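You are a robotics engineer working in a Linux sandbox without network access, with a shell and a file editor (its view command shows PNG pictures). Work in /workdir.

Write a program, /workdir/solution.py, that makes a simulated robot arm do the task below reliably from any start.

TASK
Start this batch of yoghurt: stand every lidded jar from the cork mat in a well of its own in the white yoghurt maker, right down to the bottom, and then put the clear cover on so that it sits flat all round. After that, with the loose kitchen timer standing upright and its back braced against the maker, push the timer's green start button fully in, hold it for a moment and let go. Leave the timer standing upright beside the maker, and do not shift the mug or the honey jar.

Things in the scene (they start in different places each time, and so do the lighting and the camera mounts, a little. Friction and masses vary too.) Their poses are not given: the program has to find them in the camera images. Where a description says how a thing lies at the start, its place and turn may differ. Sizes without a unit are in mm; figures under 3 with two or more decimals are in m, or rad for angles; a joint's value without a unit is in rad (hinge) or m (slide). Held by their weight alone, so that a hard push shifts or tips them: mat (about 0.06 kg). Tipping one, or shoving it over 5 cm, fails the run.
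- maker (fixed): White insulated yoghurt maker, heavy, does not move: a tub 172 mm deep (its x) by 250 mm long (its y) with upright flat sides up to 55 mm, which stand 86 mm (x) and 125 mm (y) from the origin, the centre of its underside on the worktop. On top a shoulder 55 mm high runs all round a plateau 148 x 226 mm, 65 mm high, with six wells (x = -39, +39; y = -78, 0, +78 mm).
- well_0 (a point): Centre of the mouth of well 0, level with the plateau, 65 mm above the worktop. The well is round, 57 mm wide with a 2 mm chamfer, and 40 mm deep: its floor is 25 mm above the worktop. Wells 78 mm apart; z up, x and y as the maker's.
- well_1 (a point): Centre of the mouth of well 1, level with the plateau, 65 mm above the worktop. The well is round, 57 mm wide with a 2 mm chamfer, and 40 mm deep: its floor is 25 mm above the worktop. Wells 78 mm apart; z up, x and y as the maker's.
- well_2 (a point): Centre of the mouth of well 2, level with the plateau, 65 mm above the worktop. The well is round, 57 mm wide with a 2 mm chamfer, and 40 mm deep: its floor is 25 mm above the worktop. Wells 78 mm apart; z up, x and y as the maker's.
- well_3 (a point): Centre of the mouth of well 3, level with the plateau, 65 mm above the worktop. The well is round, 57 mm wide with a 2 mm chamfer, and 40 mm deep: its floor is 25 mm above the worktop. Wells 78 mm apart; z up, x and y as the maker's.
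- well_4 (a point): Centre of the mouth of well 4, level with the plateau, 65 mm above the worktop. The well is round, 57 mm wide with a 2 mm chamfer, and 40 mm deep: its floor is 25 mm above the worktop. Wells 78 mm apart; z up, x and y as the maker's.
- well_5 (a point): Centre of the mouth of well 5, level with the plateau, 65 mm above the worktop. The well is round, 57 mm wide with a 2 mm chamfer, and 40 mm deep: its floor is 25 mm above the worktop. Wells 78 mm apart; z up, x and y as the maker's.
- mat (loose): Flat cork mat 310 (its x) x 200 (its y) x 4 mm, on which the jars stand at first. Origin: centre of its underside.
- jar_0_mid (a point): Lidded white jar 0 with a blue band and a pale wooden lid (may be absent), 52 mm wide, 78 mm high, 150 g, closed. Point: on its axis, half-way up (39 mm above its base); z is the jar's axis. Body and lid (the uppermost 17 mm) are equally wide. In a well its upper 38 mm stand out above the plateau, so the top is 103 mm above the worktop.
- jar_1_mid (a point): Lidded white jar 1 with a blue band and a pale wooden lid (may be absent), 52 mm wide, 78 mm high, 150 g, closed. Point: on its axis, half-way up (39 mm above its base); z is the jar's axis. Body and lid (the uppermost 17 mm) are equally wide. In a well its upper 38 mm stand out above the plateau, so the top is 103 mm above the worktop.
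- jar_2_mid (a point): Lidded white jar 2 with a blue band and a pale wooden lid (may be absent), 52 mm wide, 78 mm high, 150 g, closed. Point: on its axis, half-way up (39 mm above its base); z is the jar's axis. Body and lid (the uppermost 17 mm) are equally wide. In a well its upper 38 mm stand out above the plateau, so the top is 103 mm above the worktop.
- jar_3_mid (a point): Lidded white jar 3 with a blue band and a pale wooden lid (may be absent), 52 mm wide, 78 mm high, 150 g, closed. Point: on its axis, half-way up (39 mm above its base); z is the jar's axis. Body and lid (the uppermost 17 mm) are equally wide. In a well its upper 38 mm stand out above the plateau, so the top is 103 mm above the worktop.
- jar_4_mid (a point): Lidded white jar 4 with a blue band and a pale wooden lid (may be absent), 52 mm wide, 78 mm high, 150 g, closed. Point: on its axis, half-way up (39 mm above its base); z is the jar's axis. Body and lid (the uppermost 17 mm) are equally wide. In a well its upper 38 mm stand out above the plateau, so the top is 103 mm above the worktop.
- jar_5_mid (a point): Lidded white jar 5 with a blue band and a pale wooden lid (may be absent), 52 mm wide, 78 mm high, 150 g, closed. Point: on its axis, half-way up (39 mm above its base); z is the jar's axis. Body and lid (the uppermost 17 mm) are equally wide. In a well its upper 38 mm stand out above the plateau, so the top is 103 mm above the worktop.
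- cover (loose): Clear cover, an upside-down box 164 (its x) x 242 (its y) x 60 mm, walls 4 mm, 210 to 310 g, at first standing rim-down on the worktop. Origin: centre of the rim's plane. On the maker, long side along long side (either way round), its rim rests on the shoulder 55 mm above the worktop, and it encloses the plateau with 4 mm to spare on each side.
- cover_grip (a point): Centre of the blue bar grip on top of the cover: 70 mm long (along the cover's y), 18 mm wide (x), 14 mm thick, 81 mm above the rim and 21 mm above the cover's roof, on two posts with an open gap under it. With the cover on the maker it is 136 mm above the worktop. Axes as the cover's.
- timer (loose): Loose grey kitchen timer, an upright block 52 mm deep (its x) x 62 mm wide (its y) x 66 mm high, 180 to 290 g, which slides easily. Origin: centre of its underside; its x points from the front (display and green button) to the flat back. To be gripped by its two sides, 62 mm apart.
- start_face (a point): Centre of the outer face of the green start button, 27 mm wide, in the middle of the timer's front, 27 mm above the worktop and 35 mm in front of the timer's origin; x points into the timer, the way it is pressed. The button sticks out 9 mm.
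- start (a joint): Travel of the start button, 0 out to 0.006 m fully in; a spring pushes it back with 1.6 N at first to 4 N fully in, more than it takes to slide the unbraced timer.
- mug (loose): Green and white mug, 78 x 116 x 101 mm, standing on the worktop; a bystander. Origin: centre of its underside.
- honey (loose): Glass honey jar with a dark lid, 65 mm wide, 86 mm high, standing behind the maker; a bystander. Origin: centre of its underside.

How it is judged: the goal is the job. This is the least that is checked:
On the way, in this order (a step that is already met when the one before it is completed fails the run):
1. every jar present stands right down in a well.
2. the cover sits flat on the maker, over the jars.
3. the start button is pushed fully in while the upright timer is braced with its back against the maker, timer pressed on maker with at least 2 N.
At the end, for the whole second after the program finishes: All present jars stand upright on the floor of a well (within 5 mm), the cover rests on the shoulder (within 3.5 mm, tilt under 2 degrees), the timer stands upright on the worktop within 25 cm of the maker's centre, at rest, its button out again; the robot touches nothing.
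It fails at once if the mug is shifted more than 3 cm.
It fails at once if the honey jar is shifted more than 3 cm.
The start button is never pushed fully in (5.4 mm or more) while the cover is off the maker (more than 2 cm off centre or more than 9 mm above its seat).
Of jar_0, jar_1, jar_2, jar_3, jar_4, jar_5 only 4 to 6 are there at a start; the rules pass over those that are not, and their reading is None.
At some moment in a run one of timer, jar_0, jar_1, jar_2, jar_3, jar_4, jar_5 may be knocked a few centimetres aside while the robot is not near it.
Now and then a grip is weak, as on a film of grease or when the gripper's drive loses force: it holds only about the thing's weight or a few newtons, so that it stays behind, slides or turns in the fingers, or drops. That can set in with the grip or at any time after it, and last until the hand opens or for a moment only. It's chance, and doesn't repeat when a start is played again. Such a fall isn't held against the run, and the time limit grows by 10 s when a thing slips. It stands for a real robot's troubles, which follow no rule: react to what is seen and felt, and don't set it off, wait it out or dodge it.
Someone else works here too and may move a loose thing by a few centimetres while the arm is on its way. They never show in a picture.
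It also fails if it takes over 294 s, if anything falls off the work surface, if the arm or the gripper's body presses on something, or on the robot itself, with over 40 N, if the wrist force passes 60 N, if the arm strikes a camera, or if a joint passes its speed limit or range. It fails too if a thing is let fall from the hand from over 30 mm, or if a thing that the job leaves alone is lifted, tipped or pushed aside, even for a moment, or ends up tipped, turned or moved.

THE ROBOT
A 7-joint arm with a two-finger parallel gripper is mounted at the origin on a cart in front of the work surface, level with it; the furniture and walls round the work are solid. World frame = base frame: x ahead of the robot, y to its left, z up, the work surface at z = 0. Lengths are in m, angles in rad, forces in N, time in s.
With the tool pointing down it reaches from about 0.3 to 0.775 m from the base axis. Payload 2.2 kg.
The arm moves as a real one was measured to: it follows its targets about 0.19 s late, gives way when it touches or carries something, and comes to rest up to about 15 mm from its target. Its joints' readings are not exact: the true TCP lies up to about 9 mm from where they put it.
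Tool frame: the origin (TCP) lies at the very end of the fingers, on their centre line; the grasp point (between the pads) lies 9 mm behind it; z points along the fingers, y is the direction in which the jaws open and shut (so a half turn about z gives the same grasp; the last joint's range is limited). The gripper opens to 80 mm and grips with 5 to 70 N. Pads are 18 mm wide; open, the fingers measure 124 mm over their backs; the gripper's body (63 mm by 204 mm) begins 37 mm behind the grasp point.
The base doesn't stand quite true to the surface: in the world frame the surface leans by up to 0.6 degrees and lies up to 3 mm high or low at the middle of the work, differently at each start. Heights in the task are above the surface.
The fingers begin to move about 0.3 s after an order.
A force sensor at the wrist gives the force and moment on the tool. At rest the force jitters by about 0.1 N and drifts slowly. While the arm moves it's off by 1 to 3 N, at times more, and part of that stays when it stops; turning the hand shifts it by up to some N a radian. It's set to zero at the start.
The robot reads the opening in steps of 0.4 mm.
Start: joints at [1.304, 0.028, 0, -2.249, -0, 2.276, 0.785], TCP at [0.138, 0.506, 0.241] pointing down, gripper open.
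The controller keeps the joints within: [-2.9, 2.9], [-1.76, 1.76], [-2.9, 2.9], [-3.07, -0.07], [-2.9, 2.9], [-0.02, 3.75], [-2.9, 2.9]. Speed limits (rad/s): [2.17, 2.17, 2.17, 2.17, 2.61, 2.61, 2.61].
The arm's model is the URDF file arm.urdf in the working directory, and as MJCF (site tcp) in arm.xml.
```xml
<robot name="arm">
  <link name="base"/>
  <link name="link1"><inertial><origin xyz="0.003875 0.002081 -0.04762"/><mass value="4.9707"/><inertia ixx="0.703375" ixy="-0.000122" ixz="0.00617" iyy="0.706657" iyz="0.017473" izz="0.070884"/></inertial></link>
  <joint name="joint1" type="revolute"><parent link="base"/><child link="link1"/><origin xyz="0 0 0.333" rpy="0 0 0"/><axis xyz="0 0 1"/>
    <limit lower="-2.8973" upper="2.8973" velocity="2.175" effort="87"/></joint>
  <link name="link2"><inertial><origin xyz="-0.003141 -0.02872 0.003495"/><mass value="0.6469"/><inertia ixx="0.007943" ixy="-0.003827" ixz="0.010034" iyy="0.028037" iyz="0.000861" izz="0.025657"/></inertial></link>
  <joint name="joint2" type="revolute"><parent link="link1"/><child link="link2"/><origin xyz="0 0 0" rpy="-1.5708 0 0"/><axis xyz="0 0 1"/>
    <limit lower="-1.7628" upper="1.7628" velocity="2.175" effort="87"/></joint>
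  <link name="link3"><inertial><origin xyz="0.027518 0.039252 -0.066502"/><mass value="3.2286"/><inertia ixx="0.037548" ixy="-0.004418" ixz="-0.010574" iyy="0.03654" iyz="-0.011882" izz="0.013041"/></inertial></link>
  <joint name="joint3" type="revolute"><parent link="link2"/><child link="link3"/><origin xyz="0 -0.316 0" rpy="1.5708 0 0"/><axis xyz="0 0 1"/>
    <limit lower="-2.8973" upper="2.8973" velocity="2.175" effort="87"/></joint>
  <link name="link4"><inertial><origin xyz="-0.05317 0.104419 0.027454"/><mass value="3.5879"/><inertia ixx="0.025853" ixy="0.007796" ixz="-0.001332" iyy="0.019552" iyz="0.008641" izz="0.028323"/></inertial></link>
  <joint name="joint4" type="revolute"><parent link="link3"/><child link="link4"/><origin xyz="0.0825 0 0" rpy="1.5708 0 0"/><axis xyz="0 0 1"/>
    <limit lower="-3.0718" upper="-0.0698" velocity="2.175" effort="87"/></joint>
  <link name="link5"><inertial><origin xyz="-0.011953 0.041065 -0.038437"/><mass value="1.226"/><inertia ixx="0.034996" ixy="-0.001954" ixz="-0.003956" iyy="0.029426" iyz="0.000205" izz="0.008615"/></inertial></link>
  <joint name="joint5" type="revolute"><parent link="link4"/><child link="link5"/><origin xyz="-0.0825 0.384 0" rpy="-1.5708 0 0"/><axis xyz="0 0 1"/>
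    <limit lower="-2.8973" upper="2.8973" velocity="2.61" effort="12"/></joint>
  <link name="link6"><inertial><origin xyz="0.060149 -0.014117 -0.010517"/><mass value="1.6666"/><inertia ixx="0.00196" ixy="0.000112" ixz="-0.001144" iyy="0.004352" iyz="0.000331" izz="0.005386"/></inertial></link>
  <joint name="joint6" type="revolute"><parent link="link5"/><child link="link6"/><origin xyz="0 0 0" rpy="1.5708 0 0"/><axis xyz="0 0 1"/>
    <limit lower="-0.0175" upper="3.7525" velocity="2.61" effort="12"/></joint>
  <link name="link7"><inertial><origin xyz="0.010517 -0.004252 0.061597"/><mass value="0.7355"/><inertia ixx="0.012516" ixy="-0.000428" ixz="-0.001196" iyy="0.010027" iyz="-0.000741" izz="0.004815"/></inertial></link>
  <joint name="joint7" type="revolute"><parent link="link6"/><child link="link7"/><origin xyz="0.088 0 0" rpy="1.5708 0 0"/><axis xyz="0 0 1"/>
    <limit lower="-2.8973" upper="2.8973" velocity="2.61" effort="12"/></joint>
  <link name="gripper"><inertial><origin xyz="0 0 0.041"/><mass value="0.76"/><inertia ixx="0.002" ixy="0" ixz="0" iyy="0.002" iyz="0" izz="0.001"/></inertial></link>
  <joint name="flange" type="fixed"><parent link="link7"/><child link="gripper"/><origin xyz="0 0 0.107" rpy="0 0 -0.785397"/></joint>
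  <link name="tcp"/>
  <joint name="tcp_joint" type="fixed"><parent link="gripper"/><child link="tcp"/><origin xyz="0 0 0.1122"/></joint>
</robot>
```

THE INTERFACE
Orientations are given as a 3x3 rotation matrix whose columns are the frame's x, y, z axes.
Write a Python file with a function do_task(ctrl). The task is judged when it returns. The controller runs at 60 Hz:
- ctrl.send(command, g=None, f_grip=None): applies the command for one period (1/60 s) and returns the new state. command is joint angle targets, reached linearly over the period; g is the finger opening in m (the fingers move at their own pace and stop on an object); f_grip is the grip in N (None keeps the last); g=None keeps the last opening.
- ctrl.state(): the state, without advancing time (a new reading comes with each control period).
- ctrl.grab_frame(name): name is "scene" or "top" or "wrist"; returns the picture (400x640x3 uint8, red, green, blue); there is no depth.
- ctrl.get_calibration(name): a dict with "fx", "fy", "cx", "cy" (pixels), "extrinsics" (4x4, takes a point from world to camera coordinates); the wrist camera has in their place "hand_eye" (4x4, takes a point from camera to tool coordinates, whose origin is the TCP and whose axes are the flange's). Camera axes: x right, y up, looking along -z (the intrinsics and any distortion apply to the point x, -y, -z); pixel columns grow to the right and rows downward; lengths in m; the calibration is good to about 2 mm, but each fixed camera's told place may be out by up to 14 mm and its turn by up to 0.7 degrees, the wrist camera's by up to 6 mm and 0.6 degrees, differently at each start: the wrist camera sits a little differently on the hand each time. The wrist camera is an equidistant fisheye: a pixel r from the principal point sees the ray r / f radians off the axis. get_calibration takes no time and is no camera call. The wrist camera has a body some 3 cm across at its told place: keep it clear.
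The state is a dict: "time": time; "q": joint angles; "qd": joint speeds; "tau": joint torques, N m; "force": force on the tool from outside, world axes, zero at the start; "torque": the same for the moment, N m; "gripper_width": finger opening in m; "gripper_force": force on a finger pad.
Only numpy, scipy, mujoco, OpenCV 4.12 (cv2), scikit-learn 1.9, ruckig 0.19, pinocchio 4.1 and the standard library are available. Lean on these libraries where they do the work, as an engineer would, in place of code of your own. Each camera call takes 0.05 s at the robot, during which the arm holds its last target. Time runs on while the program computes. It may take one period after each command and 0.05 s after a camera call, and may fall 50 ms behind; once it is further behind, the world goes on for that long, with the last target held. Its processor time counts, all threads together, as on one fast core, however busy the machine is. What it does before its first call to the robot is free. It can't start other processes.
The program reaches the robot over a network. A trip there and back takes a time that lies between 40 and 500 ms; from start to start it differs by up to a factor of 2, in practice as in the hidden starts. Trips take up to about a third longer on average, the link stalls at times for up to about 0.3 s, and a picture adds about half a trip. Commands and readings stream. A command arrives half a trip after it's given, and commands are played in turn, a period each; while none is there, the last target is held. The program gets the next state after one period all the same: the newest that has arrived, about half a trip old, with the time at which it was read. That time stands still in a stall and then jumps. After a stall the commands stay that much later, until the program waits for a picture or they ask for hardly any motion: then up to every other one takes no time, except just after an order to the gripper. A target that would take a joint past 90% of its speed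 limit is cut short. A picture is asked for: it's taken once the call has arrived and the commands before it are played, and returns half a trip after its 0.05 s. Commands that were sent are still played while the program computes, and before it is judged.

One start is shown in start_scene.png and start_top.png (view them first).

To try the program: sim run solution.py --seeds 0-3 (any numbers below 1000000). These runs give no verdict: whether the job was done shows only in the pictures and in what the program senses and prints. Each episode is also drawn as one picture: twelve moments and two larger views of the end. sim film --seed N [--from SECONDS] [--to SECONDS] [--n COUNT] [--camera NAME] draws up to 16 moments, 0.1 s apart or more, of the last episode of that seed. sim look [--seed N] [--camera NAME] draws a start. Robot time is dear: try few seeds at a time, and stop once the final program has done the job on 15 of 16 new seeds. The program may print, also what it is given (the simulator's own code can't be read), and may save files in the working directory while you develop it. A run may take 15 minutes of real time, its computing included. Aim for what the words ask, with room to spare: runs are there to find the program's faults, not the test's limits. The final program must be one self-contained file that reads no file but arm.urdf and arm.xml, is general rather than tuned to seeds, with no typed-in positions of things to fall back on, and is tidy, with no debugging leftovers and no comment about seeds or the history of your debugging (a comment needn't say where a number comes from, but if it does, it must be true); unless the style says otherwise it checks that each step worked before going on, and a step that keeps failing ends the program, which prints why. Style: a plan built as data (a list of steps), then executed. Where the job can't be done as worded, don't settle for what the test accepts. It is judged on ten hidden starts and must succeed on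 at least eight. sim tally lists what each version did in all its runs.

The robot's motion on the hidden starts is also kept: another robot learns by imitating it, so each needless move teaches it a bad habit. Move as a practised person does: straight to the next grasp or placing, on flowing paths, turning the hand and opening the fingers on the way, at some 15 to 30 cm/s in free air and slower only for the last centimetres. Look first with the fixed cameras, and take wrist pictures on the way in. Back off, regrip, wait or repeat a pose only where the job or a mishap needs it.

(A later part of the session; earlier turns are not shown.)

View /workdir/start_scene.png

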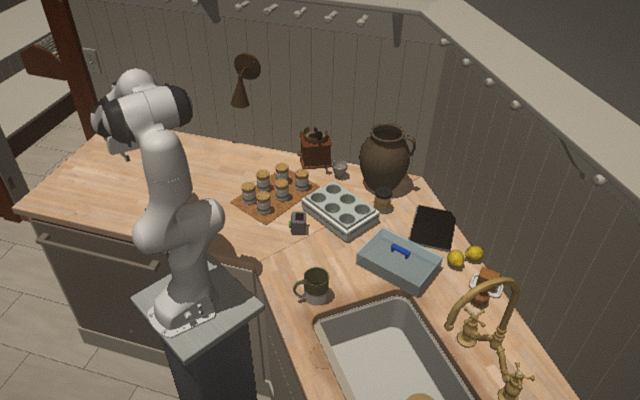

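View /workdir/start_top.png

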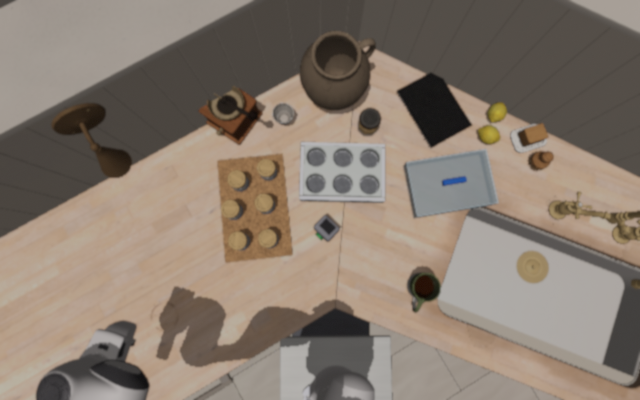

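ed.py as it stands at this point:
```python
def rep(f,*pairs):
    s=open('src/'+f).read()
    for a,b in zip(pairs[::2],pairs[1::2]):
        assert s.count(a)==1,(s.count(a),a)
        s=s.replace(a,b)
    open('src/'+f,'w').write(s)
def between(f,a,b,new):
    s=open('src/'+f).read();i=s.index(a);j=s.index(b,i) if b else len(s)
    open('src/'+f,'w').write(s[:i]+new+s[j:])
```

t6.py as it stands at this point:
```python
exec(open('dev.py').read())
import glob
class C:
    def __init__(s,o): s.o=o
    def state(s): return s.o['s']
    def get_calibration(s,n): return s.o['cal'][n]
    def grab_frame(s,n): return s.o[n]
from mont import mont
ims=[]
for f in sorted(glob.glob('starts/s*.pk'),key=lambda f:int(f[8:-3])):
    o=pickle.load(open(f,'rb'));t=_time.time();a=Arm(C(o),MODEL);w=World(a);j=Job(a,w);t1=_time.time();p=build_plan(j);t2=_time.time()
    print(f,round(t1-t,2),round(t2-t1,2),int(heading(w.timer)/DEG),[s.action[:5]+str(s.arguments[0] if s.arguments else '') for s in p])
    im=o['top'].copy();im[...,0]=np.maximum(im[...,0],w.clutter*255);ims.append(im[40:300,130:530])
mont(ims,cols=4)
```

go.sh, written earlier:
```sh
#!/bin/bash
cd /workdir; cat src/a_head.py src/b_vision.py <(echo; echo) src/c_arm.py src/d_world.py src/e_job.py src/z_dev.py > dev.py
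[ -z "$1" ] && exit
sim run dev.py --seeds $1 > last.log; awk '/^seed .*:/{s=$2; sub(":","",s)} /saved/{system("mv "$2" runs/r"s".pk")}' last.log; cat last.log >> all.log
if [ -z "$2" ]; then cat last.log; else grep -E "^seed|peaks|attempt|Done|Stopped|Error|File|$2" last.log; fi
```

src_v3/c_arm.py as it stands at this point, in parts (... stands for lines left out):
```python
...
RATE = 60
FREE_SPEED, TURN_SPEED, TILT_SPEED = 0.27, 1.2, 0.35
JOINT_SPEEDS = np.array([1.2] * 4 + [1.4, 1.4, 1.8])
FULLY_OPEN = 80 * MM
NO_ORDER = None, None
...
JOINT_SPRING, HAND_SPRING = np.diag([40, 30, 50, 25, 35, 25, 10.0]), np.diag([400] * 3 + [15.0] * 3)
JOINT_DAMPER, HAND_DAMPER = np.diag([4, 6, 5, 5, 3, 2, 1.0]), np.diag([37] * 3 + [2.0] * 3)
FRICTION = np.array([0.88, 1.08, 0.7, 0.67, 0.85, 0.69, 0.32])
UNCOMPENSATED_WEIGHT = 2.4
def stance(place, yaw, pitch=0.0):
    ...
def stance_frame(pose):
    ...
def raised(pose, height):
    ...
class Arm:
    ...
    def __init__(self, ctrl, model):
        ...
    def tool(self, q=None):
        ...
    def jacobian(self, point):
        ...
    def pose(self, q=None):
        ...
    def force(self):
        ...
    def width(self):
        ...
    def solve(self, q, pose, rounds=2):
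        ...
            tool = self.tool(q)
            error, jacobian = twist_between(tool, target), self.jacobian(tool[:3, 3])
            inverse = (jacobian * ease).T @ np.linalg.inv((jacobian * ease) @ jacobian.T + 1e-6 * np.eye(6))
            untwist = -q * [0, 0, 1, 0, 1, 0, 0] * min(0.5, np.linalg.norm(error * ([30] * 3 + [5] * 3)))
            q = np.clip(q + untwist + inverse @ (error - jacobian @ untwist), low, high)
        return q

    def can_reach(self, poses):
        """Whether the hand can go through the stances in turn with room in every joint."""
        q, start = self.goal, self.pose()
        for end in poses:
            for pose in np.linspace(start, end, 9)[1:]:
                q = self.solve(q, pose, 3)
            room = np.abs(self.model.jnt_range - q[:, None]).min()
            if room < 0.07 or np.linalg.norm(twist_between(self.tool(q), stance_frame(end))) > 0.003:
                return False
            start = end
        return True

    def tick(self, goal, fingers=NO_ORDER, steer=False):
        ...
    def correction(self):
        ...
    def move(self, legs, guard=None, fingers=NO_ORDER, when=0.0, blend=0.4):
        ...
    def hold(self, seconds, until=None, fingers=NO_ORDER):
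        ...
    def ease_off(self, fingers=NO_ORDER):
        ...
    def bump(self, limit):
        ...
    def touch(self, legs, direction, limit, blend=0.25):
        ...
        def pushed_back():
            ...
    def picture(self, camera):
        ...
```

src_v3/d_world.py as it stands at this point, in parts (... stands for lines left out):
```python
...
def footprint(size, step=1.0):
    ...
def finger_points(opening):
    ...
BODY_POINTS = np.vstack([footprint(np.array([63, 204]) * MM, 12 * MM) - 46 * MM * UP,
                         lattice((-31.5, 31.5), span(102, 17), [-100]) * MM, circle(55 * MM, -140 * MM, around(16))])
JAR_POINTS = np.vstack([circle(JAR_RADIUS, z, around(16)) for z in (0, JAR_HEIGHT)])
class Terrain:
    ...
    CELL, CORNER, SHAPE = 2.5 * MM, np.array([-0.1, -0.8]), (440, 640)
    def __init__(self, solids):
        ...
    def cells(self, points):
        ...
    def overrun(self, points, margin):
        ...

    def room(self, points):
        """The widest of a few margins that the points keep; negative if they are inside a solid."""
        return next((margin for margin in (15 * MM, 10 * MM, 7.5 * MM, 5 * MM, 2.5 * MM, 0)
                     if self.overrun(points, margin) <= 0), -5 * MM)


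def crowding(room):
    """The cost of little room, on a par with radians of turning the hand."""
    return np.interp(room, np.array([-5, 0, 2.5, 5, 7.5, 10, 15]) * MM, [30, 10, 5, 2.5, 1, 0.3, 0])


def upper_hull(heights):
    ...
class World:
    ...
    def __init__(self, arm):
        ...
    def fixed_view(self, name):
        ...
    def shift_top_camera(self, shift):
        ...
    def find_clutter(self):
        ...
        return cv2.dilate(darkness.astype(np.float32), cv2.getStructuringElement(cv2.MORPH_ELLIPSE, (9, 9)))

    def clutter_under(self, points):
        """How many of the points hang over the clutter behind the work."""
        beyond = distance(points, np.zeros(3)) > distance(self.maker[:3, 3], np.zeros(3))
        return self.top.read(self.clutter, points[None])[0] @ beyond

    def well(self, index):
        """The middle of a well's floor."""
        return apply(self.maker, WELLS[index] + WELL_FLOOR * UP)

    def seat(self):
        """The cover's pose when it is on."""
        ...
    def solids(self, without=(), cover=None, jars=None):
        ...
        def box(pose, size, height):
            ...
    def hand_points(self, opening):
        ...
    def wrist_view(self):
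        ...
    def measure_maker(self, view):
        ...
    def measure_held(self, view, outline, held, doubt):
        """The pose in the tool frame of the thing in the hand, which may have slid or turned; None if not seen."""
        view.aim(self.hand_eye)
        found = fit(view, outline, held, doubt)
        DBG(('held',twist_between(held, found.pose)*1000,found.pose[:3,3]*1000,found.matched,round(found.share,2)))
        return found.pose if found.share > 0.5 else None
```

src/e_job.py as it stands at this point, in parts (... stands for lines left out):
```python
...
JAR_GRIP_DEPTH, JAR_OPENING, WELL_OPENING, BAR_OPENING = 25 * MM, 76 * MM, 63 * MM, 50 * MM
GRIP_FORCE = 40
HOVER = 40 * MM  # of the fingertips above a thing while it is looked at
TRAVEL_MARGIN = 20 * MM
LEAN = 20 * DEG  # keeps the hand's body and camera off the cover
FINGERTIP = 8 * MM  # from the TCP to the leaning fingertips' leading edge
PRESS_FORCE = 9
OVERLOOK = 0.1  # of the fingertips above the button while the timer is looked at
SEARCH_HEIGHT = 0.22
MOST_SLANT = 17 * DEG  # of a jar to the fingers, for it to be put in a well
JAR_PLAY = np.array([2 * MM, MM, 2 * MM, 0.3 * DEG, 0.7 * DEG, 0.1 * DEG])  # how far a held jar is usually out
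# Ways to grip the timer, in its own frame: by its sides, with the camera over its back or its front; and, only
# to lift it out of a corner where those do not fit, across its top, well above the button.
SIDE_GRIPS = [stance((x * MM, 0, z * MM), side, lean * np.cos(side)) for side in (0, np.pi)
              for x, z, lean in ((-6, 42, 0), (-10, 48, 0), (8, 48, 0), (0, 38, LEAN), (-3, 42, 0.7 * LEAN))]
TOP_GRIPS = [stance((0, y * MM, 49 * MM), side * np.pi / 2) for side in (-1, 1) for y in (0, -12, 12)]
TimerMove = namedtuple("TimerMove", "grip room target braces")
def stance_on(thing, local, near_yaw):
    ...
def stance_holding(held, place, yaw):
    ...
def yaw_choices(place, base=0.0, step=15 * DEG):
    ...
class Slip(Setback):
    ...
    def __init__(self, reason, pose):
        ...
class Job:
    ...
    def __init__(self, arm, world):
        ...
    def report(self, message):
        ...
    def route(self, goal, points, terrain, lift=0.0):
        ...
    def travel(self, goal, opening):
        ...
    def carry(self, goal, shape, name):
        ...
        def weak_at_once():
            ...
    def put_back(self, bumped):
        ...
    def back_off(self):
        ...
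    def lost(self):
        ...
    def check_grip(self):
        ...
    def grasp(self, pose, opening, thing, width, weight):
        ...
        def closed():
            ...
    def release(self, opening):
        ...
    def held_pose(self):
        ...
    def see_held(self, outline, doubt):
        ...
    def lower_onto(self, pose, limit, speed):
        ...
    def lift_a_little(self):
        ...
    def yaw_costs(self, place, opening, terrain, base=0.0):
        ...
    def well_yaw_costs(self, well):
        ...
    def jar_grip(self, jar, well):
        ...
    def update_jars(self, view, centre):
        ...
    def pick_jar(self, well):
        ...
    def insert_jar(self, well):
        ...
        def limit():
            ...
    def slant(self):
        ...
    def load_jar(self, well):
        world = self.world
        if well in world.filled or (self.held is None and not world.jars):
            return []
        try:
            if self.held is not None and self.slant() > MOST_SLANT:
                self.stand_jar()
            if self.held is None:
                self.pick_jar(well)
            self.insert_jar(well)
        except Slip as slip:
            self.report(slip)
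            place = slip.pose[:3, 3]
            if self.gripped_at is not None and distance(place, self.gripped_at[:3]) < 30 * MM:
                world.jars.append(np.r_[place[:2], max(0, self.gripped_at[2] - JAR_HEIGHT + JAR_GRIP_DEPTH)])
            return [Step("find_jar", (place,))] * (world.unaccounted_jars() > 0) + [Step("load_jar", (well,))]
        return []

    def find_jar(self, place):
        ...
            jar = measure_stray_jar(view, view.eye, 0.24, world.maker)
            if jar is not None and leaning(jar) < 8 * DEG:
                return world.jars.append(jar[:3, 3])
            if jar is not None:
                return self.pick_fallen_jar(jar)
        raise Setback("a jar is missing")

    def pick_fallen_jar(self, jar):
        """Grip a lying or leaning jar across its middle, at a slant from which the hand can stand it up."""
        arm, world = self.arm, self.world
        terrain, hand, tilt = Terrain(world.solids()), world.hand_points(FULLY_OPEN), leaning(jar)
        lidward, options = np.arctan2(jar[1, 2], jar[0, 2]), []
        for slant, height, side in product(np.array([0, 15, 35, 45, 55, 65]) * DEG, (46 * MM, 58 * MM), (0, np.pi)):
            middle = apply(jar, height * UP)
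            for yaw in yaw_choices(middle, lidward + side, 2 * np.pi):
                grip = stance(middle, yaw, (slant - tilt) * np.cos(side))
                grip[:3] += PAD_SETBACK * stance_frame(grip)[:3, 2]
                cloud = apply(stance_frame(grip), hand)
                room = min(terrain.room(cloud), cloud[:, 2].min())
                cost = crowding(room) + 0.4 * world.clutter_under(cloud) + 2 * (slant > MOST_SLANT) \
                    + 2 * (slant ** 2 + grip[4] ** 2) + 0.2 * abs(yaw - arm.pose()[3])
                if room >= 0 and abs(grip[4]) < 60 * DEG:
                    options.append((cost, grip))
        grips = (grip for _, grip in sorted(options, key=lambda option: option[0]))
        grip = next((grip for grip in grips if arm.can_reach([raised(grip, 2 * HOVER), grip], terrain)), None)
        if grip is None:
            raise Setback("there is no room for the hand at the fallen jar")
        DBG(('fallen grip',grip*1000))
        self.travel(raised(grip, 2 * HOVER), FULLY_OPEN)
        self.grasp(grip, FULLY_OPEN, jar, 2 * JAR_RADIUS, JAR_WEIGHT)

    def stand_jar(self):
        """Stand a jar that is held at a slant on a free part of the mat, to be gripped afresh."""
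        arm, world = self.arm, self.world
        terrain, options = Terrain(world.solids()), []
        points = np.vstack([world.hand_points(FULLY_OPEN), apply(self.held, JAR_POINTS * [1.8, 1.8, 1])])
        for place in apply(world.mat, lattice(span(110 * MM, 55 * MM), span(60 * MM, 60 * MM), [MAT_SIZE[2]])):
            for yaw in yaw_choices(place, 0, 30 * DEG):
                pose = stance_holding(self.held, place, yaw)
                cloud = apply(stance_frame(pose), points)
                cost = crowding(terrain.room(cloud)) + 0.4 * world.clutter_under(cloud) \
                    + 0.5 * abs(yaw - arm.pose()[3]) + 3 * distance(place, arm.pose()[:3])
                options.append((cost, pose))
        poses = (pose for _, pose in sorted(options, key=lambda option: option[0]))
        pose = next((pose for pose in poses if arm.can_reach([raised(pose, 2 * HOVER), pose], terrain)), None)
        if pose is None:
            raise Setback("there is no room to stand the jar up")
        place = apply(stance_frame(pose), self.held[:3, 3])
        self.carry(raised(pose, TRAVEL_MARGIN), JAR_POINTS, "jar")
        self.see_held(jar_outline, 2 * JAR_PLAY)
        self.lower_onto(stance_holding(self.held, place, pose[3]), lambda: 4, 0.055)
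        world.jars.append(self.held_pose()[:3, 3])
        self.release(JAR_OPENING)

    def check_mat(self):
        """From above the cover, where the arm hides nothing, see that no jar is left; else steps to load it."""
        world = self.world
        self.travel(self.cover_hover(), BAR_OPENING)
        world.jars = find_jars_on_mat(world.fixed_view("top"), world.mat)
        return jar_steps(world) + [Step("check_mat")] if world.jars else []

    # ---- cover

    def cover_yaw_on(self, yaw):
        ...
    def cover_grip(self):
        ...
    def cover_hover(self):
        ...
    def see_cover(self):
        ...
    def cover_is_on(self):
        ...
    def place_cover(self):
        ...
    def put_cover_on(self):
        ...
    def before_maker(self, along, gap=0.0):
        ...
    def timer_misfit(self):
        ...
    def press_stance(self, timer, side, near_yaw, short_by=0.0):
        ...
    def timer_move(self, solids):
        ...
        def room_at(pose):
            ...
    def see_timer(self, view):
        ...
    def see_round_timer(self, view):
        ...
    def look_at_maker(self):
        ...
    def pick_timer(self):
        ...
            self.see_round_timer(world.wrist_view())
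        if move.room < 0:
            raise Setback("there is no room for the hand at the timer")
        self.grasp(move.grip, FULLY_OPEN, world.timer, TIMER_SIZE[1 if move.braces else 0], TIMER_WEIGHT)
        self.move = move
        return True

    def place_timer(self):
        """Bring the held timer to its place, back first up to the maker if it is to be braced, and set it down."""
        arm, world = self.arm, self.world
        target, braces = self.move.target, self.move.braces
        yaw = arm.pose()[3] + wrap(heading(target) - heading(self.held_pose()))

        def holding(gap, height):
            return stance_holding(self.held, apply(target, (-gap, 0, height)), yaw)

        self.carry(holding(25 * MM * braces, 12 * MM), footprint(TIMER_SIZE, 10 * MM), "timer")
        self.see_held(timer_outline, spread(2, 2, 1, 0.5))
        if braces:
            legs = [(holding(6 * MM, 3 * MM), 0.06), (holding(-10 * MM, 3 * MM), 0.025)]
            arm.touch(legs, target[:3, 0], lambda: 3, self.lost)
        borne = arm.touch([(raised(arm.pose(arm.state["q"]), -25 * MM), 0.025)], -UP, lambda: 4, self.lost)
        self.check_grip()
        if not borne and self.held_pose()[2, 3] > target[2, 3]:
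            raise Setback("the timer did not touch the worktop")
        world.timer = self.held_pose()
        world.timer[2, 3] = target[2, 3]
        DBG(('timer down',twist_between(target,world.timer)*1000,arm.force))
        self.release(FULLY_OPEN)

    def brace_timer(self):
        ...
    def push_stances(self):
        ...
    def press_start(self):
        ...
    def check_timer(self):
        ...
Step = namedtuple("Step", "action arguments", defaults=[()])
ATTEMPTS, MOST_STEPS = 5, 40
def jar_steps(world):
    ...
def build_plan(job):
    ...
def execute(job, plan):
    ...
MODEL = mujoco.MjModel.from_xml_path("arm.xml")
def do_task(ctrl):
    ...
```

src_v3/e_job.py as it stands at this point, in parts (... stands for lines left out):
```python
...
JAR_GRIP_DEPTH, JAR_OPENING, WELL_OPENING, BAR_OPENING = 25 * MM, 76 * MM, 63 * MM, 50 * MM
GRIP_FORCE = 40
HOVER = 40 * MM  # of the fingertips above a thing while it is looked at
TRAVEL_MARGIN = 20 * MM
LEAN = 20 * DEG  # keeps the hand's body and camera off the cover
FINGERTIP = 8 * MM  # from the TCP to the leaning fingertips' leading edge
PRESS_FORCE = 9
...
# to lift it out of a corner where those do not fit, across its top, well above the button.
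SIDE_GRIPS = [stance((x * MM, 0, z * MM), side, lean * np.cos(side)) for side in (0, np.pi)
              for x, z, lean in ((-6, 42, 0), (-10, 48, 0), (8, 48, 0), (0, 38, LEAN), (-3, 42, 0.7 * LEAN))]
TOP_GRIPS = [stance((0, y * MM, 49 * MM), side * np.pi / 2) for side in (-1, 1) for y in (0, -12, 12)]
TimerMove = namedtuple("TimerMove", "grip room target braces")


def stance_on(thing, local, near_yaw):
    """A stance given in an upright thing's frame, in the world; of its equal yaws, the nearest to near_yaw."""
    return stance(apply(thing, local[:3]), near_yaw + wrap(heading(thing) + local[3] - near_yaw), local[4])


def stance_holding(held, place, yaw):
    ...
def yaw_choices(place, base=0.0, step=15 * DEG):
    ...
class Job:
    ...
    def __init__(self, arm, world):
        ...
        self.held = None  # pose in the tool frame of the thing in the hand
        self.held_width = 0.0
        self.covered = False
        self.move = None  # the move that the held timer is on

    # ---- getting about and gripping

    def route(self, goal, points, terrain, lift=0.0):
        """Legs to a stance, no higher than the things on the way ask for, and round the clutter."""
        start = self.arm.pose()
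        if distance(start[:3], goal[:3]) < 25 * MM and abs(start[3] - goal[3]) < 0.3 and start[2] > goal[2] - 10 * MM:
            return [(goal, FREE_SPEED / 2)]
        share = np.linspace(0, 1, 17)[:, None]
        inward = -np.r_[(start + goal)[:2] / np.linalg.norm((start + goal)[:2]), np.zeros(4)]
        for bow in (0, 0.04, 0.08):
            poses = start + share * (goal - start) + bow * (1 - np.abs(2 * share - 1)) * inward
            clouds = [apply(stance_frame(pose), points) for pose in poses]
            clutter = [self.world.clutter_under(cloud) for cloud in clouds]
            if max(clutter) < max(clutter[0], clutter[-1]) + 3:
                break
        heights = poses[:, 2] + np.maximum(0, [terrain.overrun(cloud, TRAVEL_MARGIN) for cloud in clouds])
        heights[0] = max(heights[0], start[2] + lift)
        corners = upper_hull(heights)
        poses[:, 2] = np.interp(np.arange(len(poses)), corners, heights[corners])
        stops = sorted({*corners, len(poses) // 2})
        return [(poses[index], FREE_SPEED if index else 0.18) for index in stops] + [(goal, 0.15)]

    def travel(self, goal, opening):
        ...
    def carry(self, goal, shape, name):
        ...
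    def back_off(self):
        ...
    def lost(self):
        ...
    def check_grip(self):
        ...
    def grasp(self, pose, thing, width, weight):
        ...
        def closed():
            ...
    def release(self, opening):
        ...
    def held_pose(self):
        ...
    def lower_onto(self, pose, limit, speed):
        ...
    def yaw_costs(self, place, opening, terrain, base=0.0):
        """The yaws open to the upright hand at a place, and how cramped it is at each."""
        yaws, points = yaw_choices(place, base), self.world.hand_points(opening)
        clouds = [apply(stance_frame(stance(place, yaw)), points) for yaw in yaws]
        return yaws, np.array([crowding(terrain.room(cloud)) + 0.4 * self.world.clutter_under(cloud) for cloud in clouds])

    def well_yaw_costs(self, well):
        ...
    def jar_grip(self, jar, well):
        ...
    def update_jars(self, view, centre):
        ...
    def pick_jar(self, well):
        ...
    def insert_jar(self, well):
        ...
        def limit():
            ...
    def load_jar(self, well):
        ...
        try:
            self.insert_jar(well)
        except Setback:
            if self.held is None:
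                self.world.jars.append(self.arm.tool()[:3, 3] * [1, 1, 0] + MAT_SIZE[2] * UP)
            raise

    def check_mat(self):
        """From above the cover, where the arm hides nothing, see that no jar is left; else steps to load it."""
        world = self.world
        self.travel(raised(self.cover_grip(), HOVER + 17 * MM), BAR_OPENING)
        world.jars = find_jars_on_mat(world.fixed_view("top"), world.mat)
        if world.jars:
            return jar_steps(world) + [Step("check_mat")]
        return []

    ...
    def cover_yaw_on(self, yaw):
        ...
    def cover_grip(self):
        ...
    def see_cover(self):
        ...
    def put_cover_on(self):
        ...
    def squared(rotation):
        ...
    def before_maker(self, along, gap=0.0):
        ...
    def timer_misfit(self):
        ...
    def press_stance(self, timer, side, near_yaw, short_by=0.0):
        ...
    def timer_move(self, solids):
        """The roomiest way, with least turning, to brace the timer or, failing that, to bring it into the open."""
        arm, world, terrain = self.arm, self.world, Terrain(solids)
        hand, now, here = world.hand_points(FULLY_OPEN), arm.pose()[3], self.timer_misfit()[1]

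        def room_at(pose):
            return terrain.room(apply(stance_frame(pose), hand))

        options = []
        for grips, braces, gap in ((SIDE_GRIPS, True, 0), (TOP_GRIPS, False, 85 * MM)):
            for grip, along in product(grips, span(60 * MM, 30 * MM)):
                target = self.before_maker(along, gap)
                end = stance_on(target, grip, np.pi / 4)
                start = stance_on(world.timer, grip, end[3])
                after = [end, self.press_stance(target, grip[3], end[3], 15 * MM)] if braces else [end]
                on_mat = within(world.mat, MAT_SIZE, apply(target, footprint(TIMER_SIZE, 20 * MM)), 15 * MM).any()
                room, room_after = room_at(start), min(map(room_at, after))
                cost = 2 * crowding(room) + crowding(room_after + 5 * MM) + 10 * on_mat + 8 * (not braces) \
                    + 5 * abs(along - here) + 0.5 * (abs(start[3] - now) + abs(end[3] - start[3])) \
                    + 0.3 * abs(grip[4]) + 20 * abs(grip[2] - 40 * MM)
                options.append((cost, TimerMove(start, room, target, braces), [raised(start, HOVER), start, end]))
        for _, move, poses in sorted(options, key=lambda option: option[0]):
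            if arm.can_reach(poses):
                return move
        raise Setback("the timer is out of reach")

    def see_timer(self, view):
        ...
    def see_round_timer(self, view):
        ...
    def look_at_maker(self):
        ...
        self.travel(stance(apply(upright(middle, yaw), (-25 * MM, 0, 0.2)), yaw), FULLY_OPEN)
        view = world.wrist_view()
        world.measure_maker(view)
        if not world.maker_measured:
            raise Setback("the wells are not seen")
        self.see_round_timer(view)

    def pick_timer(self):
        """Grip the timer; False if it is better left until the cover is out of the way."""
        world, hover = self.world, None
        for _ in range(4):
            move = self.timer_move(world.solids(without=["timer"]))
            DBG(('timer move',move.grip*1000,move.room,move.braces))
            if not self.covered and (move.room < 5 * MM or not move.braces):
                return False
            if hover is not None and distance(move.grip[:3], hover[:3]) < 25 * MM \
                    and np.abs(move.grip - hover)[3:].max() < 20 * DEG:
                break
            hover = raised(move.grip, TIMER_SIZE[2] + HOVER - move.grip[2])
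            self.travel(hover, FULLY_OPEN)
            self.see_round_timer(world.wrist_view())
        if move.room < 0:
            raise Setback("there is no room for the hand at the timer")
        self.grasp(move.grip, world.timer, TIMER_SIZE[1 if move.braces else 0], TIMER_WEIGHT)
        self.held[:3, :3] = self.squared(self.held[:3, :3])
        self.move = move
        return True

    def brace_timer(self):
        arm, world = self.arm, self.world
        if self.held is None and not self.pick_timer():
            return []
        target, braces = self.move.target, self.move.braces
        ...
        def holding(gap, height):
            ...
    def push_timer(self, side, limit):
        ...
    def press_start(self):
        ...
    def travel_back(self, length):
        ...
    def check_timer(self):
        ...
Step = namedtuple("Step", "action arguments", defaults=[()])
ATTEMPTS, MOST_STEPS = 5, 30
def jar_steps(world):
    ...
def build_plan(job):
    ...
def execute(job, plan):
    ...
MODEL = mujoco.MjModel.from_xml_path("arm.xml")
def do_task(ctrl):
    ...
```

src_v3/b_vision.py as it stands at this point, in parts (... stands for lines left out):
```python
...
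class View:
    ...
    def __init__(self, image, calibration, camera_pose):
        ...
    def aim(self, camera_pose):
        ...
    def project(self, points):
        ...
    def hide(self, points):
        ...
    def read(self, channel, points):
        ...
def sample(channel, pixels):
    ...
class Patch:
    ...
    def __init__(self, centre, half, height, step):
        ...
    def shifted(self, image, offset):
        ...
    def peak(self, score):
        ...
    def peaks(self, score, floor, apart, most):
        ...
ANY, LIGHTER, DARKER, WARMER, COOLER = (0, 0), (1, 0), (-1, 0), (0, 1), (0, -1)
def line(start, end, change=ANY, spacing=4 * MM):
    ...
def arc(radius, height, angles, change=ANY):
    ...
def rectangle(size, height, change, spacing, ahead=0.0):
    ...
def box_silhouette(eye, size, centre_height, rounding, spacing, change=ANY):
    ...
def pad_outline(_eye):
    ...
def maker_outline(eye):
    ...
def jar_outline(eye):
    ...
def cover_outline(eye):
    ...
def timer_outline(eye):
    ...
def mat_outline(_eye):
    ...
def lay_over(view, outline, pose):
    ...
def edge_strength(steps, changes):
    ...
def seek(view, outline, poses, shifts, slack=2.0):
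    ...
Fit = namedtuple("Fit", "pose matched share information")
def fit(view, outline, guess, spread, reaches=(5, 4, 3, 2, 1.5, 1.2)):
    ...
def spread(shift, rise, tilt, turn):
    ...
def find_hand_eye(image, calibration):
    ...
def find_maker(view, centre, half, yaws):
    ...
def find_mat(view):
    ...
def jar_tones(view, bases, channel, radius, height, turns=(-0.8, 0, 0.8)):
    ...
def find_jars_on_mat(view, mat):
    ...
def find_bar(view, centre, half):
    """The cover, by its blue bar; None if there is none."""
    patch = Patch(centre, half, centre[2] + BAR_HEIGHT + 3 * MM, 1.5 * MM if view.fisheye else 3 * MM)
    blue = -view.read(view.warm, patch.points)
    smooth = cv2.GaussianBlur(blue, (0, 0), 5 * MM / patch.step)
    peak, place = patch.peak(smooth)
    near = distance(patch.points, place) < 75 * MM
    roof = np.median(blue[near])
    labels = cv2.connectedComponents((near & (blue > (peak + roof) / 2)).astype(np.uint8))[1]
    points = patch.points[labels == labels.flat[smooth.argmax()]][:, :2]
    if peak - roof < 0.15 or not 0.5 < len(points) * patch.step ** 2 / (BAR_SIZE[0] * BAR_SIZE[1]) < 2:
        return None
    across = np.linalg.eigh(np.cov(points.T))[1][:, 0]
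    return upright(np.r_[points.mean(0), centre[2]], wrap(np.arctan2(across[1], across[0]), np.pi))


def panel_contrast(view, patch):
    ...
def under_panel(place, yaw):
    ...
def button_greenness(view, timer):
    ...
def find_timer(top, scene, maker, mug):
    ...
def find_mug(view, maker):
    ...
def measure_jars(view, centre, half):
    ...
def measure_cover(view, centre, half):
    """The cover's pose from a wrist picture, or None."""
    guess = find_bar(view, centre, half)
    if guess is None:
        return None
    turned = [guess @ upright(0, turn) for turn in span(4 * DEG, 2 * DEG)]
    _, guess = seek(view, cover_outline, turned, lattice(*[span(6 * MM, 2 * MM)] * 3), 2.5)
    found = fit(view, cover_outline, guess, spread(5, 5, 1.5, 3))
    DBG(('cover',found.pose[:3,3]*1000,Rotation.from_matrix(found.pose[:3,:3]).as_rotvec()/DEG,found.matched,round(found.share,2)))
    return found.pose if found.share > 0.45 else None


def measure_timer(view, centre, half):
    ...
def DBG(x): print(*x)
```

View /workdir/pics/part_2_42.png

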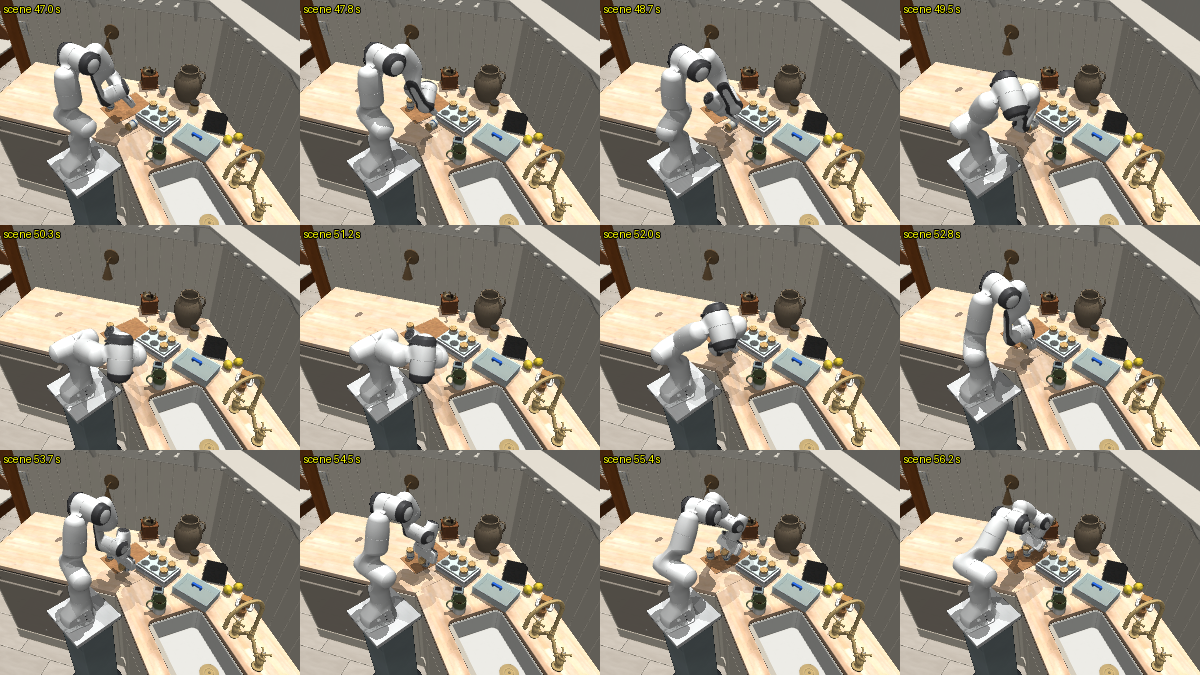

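```bash
cd /workdir && cat > t10.py <<'E'
exec(open('dev.py').read())
class C:
    def state(s):return dict(q=np.array([0,.2,0,-2.2,0,2.4,.785]),force=np.zeros(3))
a=Arm(C(),MODEL);np.set_printoptions(precision=2)
for x in (.33,.35,.37,.39,.42):
  for lean in (20,15,10,0):
    q=a.goal
    for p in np.linspace(a.pose(),stance((x,.05,.024),0,lean*DEG),60): q=a.solve(q,p)
    print(x,lean,q,twist_between(a.tool(q),stance_frame(p))[:3]*1000)
E
python t10.py; for s in 0 3 4 7 10 12 14 18 20 23 24 25 27 30 32 33; do :; done; grep -h "kf" all.log | awk '{print $2}' | tr -d '[' | sort -n | head -3
```

```text
0.33 20 [ 0.32  0.4  -0.1  -3.01  0.07  3.7   0.95] [8.33 1.74 6.86]
0.33 15 [ 0.31  0.33 -0.11 -2.99  0.05  3.58  0.95] [ 0. -0.  0.]
0.33 10 [ 0.28  0.27 -0.1  -2.97  0.02  3.41  0.95] [ 0. -0.  0.]
0.33 0 [ 0.15  0.22  0.   -2.89 -0.    3.1   0.94] [ 0. -0.  0.]
0.35 20 [ 0.31  0.4  -0.11 -2.96  0.06  3.7   0.94] [0. 0. 0.]
0.35 15 [ 0.29  0.33 -0.11 -2.94  0.04  3.53  0.94] [ 0. -0.  0.]
0.35 10 [ 0.26  0.29 -0.1  -2.91  0.01  3.37  0.95] [ 0. -0.  0.]
0.35 0 [ 0.14  0.24  0.   -2.83 -0.    3.07  0.93] [ 0. -0.  0.]
0.37 20 [ 0.3   0.4  -0.11 -2.91  0.06  3.65  0.94] [0. 0. 0.]
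0.37 15 [ 0.28  0.34 -0.11 -2.89  0.03  3.49  0.94] [ 0. -0.  0.]
0.37 10 [ 0.24  0.3  -0.09 -2.86  0.    3.33  0.94] [ 0. -0.  0.]
0.37 0 [ 0.13  0.27  0.   -2.77 -0.    3.04  0.92] [ 0. -0.  0.]
0.39 20 [ 0.29  0.41 -0.11 -2.86  0.05  3.6   0.93] [ 0. -0.  0.]
0.39 15 [ 0.27  0.36 -0.11 -2.83  0.02  3.45  0.93] [ 0. -0.  0.]
0.39 10 [ 0.23  0.32 -0.08 -2.8  -0.    3.29  0.94] [ 0. -0.  0.]
0.39 0 [ 0.13  0.29  0.   -2.71 -0.    3.    0.91] [ 0. -0.  0.]
0.42 20 [ 0.27  0.42 -0.11 -2.78  0.03  3.54  0.93] [ 0. -0.  0.]
0.42 15 [ 0.24  0.38 -0.1  -2.75  0.01  3.39  0.93] [ 0. -0.  0.]
0.42 10 [ 0.2   0.35 -0.07 -2.71 -0.01  3.24  0.93] [ 0. -0.  0.]
0.42 0 [ 0.12  0.33  0.   -2.62 -0.    2.95  0.9 ] [ 0. -0.  0.]
```

```bash
cd /workdir && python - <<'E'
from ed import *
between('c_arm.py','    def can_reach','    def tick','''    def can_reach(self, poses, fits):
        """Whether the hand can go through the stances, elbow up, with room in every joint and a wrist that fits()."""
        q, start = self.goal, self.pose()
        for end in poses:
            for pose in np.linspace(start, end, 9)[1:]:
                q = self.solve(q, pose, 3)
            error = np.linalg.norm(twist_between(self.tool(q), stance_frame(end)))
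            wrist = np.array([self.data.body(name).xpos for name in ("link6", "link7")])
            if error > 0.003 or np.abs(self.model.jnt_range - q[:, None]).min() < 0.07 or abs(q[2]) > 0.7 or not fits(wrist):
                return False
            start = end
        return True

''')
rep('d_world.py','''    def well(self, index):''','''    def wrist_fits(self, terrain, joints):
        """Whether the wrist, with its joints at these places, is clear of the worktop, the things and the clutter."""
        outside = np.vstack([joint + circle(1.3 * WRIST_RADIUS, -WRIST_RADIUS, around(12)) for joint in joints])
        hangs_over = self.clutter_under(outside[outside[:, 2] < 0.22]) if outside[:, 2].min() < 0.22 else 0
        return outside[:, 2].min() > 30 * MM and terrain.overrun(joints, WRIST_RADIUS) < 0 and hangs_over < 0.5

    def well(self, index):''',
'return found.pose if found.share > 0.5 else None','return found.pose if found.share > 0.5 and found.matched > 40 else None')
between('e_job.py','    def pick_fallen_jar','    def check_mat','''    def pick_fallen_jar(self, jar):
        """Grip a lying or leaning jar across its axis, if there is room at a slant from which it can be stood up."""
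        arm, world = self.arm, self.world
        terrain, tilt, lidward = Terrain(world.solids()), leaning(jar), np.arctan2(jar[1, 2], jar[0, 2])
        slants = [*np.array([0, 15, 35, 45, 55, 65]) * DEG, tilt, tilt + 20 * DEG, tilt + 40 * DEG]
        options = []
        for slant, height, side, opening in product(slants, np.array([18, 32, 46, 58, 65]) * MM, (0, np.pi), (FULLY_OPEN, 64 * MM)):
            middle = apply(jar, height * UP)
            into_hand = max((end - height) * np.cos(slant) for end in (0, JAR_HEIGHT)) + JAR_RADIUS * np.sin(slant)
            if into_hand > 34 * MM or abs(slant - tilt) > 60 * DEG:
                continue
            for yaw in yaw_choices(middle, lidward + side, 2 * np.pi):
                grip = stance(middle, yaw, (slant - tilt) * np.cos(side))
                grip[:3] += PAD_SETBACK * stance_frame(grip)[:3, 2]
                cost = self.hand_cost(grip, world.hand_points(opening), terrain) + 0.2 * abs(yaw - arm.pose()[3]) \\
                    + 2 * (slant > MOST_SLANT) + 4 * (slant > MOST_RIGHTING) + 2 * (min(slant, 1) ** 2 + grip[4] ** 2) \\
                    + 30 * abs(height - JAR_HEIGHT / 2) + (opening < FULLY_OPEN)
                options.append((cost, (grip, opening), [raised(grip, 2 * HOVER), grip]))
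        grip, opening = self.best(options, terrain, "there is no room for the hand at the fallen jar")
        DBG(('fallen grip',grip*1000,opening))
        self.travel(raised(grip, 2 * HOVER), opening)
        self.grasp(grip, opening, jar, 2 * JAR_RADIUS, JAR_WEIGHT)

    def set_jar_down(self):
        """Put a jar that is held at a slant on a free part of the mat: upright or, if the hand cannot, lying."""
        arm, world = self.arm, self.world
        terrain, stands, options = Terrain(world.solids()), self.slant() <= MOST_RIGHTING, []
        resting = self.held.copy()  # the frame that must come level with the mat
        if not stands:
            up = np.cross([0, 1, 0], self.held[:3, 2]) * np.sign(self.held[0, 2])
            resting[:3, 2], resting[:3, 3] = up, apply(self.held, JAR_HEIGHT / 2 * UP) - JAR_RADIUS * up
        surround = np.vstack([JAR_POINTS * [scale, scale, 1] for scale in (0.5, 1.2, 1.8)])
        points = np.vstack([world.hand_points(FULLY_OPEN), apply(self.held, surround)])
        for place in apply(world.mat, lattice(span(110 * MM, 55 * MM), span(60 * MM, 60 * MM), [MAT_SIZE[2]])):
            for yaw in yaw_choices(place, 0, 30 * DEG):
                pose = stance_holding(resting, place, yaw)
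                cost = self.hand_cost(pose, points, terrain) + 0.5 * abs(yaw - arm.pose()[3]) + 3 * distance(place, arm.pose()[:3])
                if not stands:  # with room beyond the lid for the next grip
                    beyond = apply(stance_frame(pose) @ self.held, lattice(span(0.1, 0.025), span(0.1, 0.025), [0.1, 0.15]))
                    cost += crowding(terrain.room(beyond * [1, 1, 0])) / 5 + 15 * abs(distance(beyond.mean(0), 0 * UP) - 0.5)
                options.append((cost, pose, [raised(pose, 2 * HOVER), pose]))
        pose = self.best(options, terrain, "there is no room to put the jar down")
        self.carry(raised(pose, 1.5 * TRAVEL_MARGIN), JAR_POINTS, "jar")
        self.lower_onto(pose, lambda: 4, 0.04)
        place = self.held_pose()[:3, 3]
        self.release(JAR_OPENING)
        if not stands:
            raise Slip("the jar is laid in the open", upright(place))
        world.jars.append(np.r_[place[:2], MAT_SIZE[2]])

''')
rep('e_job.py','self.stand_jar()','self.set_jar_down()',
'JAR_PLAY =','MOST_RIGHTING = 68 * DEG  # and for it to be stood up\nJAR_PLAY =',
'''    def route(self''','''    def hand_cost(self, pose, points, terrain):
        """How cramped the hand, with these points on its outside, is at a stance."""
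        cloud = apply(stance_frame(pose), points)
        return crowding(terrain.room(cloud)) + 0.4 * self.world.clutter_under(cloud)

    def best(self, options, terrain, excuse):
        """Of options (cost, choice, stances), the cheapest choice whose stances the arm can reach."""
        for cost, choice, poses in sorted(options, key=lambda option: option[0]):
            if cost < BLOCKED and self.arm.can_reach(poses, partial(self.world.wrist_fits, terrain)):
                return choice
        raise Setback(excuse)

    def route(self''',
'''        clouds = [apply(stance_frame(stance(place, yaw)), points) for yaw in yaws]
        return yaws, np.array([crowding(terrain.room(cloud)) + 0.4 * self.world.clutter_under(cloud) for cloud in clouds])
''','''        return yaws, np.array([self.hand_cost(stance(place, yaw), points, terrain) for yaw in yaws])
''',
'''        for _, move, poses in sorted(options, key=lambda option: option[0]):
            if arm.can_reach(poses, terrain):
                return move
        raise Setback("the timer is out of reach")
''','''        return self.best(options, terrain, "the timer is out of reach")
''')
rep('c_arm.py','[30, 10, 5,','[BLOCKED, 10, 5,','def crowding(room):','BLOCKED = 100\n\n\ndef crowding(room):')
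E
grep -n "TimerMove\|\.room" src/e_job.py
```

```text
20:TimerMove = namedtuple("TimerMove", "grip room target braces")
68:        return crowding(terrain.room(cloud)) + 0.4 * self.world.clutter_under(cloud)
371:                    cost += crowding(terrain.room(beyond * [1, 1, 0])) / 5 + 15 * abs(distance(beyond.mean(0), 0 * UP) - 0.5)
480:            return terrain.room(apply(stance_frame(pose), hand))
494:                options.append((cost, TimerMove(start, room, target, braces), [raised(start, HOVER), start, end]))
527:            DBG(('timer move',move.grip*1000,move.room,move.braces))
528:            if not self.covered and (move.room < 5 * MM or not move.braces):
536:        if move.room < 0:
641:    DBG(('late/early',late.room,late.braces,early.room,early.braces))
644:    if (late.room < 10 * MM or not late.braces) and early.room >= 5 * MM and early.braces:
Traceback (most recent call last):
  File "<stdin>", line 100, in <module>
  File "/workdir/ed.py", line 4, in rep
    assert s.count(a)==1,(s.count(a),a)
           ^^^^^^^^^^^^^
AssertionError: (0, '[30, 10, 5,')
```

```bash
cd /workdir && python - <<'E'
from ed import *
rep('d_world.py','[30, 10, 5,','[BLOCKED, 10, 5,','def crowding(room):','BLOCKED = 100\n\n\ndef crowding(room):')
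rep('e_job.py','''    def best(self, options, terrain, excuse):
        """Of options (cost, choice, stances), the cheapest choice whose stances the arm can reach."""''','''    def best(self, options, terrain):
        """Of options (cost, choice, stances), the cheapest choice whose stances the arm can reach; or None."""''',
'''        raise Setback(excuse)
''','''        return None
''',
'''        grip, opening = self.best(options, terrain, "there is no room for the hand at the fallen jar")
''','''        choice = self.best(options, terrain)
        if choice is None:
            raise Setback("there is no room for the hand at the fallen jar")
        grip, opening = choice
''',
'''        pose = self.best(options, terrain, "there is no room to put the jar down")
''','''        pose = self.best(options, terrain)
        if pose is None:
            raise Setback("there is no room to put the jar down")
''',
'''self.best(options, terrain, "the timer is out of reach")''','''self.best(options, terrain)''',
'''def stance_on(''','''def braces_with_room(move, room):
    return move is not None and move.braces and move.room >= room


def stance_on(''',
'''    DBG(('late/early',late.room,late.braces,early.room,early.braces))
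''','''    DBG(('late/early',late and late[1::2],early and early[1::2]))
''',
'''    if (late.room < 10 * MM or not late.braces) and early.room >= 5 * MM and early.braces:''','''    if braces_with_room(early, 5 * MM) and not braces_with_room(late, 10 * MM):''')
between('e_job.py','    def pick_timer','    def place_timer','''    def pick_timer(self):
        """Grip the timer; False if it is better left until the cover is out of the way."""
        arm, world, hover = self.arm, self.world, None
        for _ in range(4):
            move = self.timer_move(world.solids(without=["timer"]))
            DBG(('timer move',move and (move.grip*1000,move.room,move.braces)))
            if not self.covered and not braces_with_room(move, 5 * MM):
                return False
            if move is None:
                self.travel(stance(world.timer[:3, 3] + SEARCH_HEIGHT * UP, arm.pose()[3]), FULLY_OPEN)
            elif hover is None or distance(move.grip[:3], hover[:3]) > 35 * MM or np.abs(move.grip - hover)[3:].max() > 20 * DEG:
                hover = raised(move.grip, TIMER_SIZE[2] + HOVER - move.grip[2])
                self.travel(hover, FULLY_OPEN)
            else:
                self.grasp(move.grip, FULLY_OPEN, world.timer, TIMER_SIZE[1 if move.braces else 0], TIMER_WEIGHT)
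                self.move = move
                return True
            self.see_round_timer(world.wrist_view())
        raise Setback("there is no room for the hand at the timer")

''')
E
./go.sh; python t6.py 2>&1 | paste - - | cut -c1-170; sed -n '/def timer_move/,/def see_timer/p' src/e_job.py
```

```text
late/early (0.015, True) (0.015, True)	starts/s0.pk 0.43 0.19 0 ['load_3', 'load_4', 'load_5', 'load_0', 'load_1', 'load_2', 'check', 'put_c', 'brace', 'press', 'check']
late/early (0.0075, False) (0.015, True)	starts/s3.pk 0.3 0.16 -75 ['look_', 'brace', 'load_5', 'load_0', 'load_1', 'load_2', 'check', 'put_c', 'press', 'check']
late/early None (0.015, True)	starts/s4.pk 0.26 0.09 45 ['look_', 'brace', 'load_3', 'load_4', 'load_5', 'load_0', 'load_1', 'load_2', 'check', 'put_c', 'press', 'check']
late/early (0.015, True) (0.015, True)	starts/s7.pk 0.44 0.22 119 ['load_4', 'load_5', 'load_0', 'load_1', 'load_2', 'check', 'put_c', 'brace', 'press', 'check']
late/early None (0.015, True)	starts/s10.pk 0.44 0.17 29 ['look_', 'brace', 'load_4', 'load_5', 'load_0', 'load_1', 'load_2', 'check', 'put_c', 'press', 'check']
late/early (0.0075, True) (0.015, True)	starts/s12.pk 0.46 0.21 -105 ['look_', 'brace', 'load_4', 'load_5', 'load_0', 'load_1', 'load_2', 'check', 'put_c', 'press', 'chec
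late/early (0.015, True) (0.015, True)	starts/s14.pk 0.4 0.19 -90 ['load_5', 'load_0', 'load_1', 'load_2', 'check', 'put_c', 'brace', 'press', 'check']
late/early (0.0025, True) (0.015, True)	starts/s18.pk 0.31 0.14 75 ['look_', 'brace', 'load_5', 'load_0', 'load_1', 'load_2', 'check', 'put_c', 'press', 'check']
late/early (0.015, True) (0.015, True)	starts/s20.pk 0.31 0.12 14 ['load_5', 'load_0', 'load_1', 'load_2', 'check', 'put_c', 'brace', 'press', 'check']
late/early (0.015, True) (0.01, True)	starts/s23.pk 0.32 0.14 14 ['load_3', 'load_4', 'load_5', 'load_0', 'load_1', 'load_2', 'check', 'put_c', 'brace', 'press', 'check']
late/early (0.015, True) (0.015, True)	starts/s24.pk 0.29 0.12 14 ['load_5', 'load_0', 'load_1', 'load_2', 'check', 'put_c', 'brace', 'press', 'check']
late/early None (0.015, True)	starts/s25.pk 0.34 0.11 45 ['look_', 'brace', 'load_5', 'load_0', 'load_1', 'load_2', 'check', 'put_c', 'press', 'check']
late/early (0.015, True) (0.01, True)	starts/s27.pk 0.27 0.13 90 ['load_4', 'load_5', 'load_0', 'load_1', 'load_2', 'check', 'put_c', 'brace', 'press', 'check']
late/early (0.015, True) (0.015, True)	starts/s30.pk 0.33 0.13 -15 ['load_5', 'load_0', 'load_1', 'load_2', 'check', 'put_c', 'brace', 'press', 'check']
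late/early (0.015, False) (0.015, False)	starts/s32.pk 0.27 0.14 105 ['load_4', 'load_5', 'load_0', 'load_1', 'load_2', 'check', 'put_c', 'brace', 'press', 'check']
late/early (0.005, True) (0.015, True)	starts/s33.pk 0.33 0.12 75 ['look_', 'brace', 'load_4', 'load_5', 'load_0', 'load_1', 'load_2', 'check', 'put_c', 'press', 'check']
    def timer_move(self, solids):
        """The roomiest way, with least turning, to brace the timer or, failing that, to bring it into the open."""
        arm, world, terrain = self.arm, self.world, Terrain(solids)
        hand, now, here = world.hand_points(FULLY_OPEN), arm.pose()[3], self.timer_misfit()[1]

        def room_at(pose):
            return terrain.room(apply(stance_frame(pose), hand))

        options = []
        for grips, braces, gap in ((SIDE_GRIPS, True, 0), (TOP_GRIPS, False, 85 * MM)):
            for grip, along in product(grips, span(60 * MM, 30 * MM)):
                target = self.before_maker(along, gap)
                end = stance_on(target, grip, np.pi / 4)
                start = stance_on(world.timer, grip, end[3])
                after = [end, self.press_stance(target, grip[3], end[3], 15 * MM)] if braces else [end]
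                on_mat = within(world.mat, MAT_SIZE, apply(target, footprint(TIMER_SIZE, 20 * MM)), 15 * MM).any()
                room, room_after = room_at(start), min(map(room_at, after))
                cost = 2 * crowding(room) + crowding(room_after + 5 * MM) + 10 * on_mat + 8 * (not braces) \
                    + 5 * abs(along - here) + 0.5 * (abs(start[3] - now) + abs(end[3] - start[3])) \
                    + 0.3 * abs(grip[4]) + 20 * abs(grip[2] - 40 * MM)
                options.append((cost, TimerMove(start, room, target, braces), [raised(start, HOVER), start, end]))
        return self.best(options, terrain)

    def see_timer(self, view):
```

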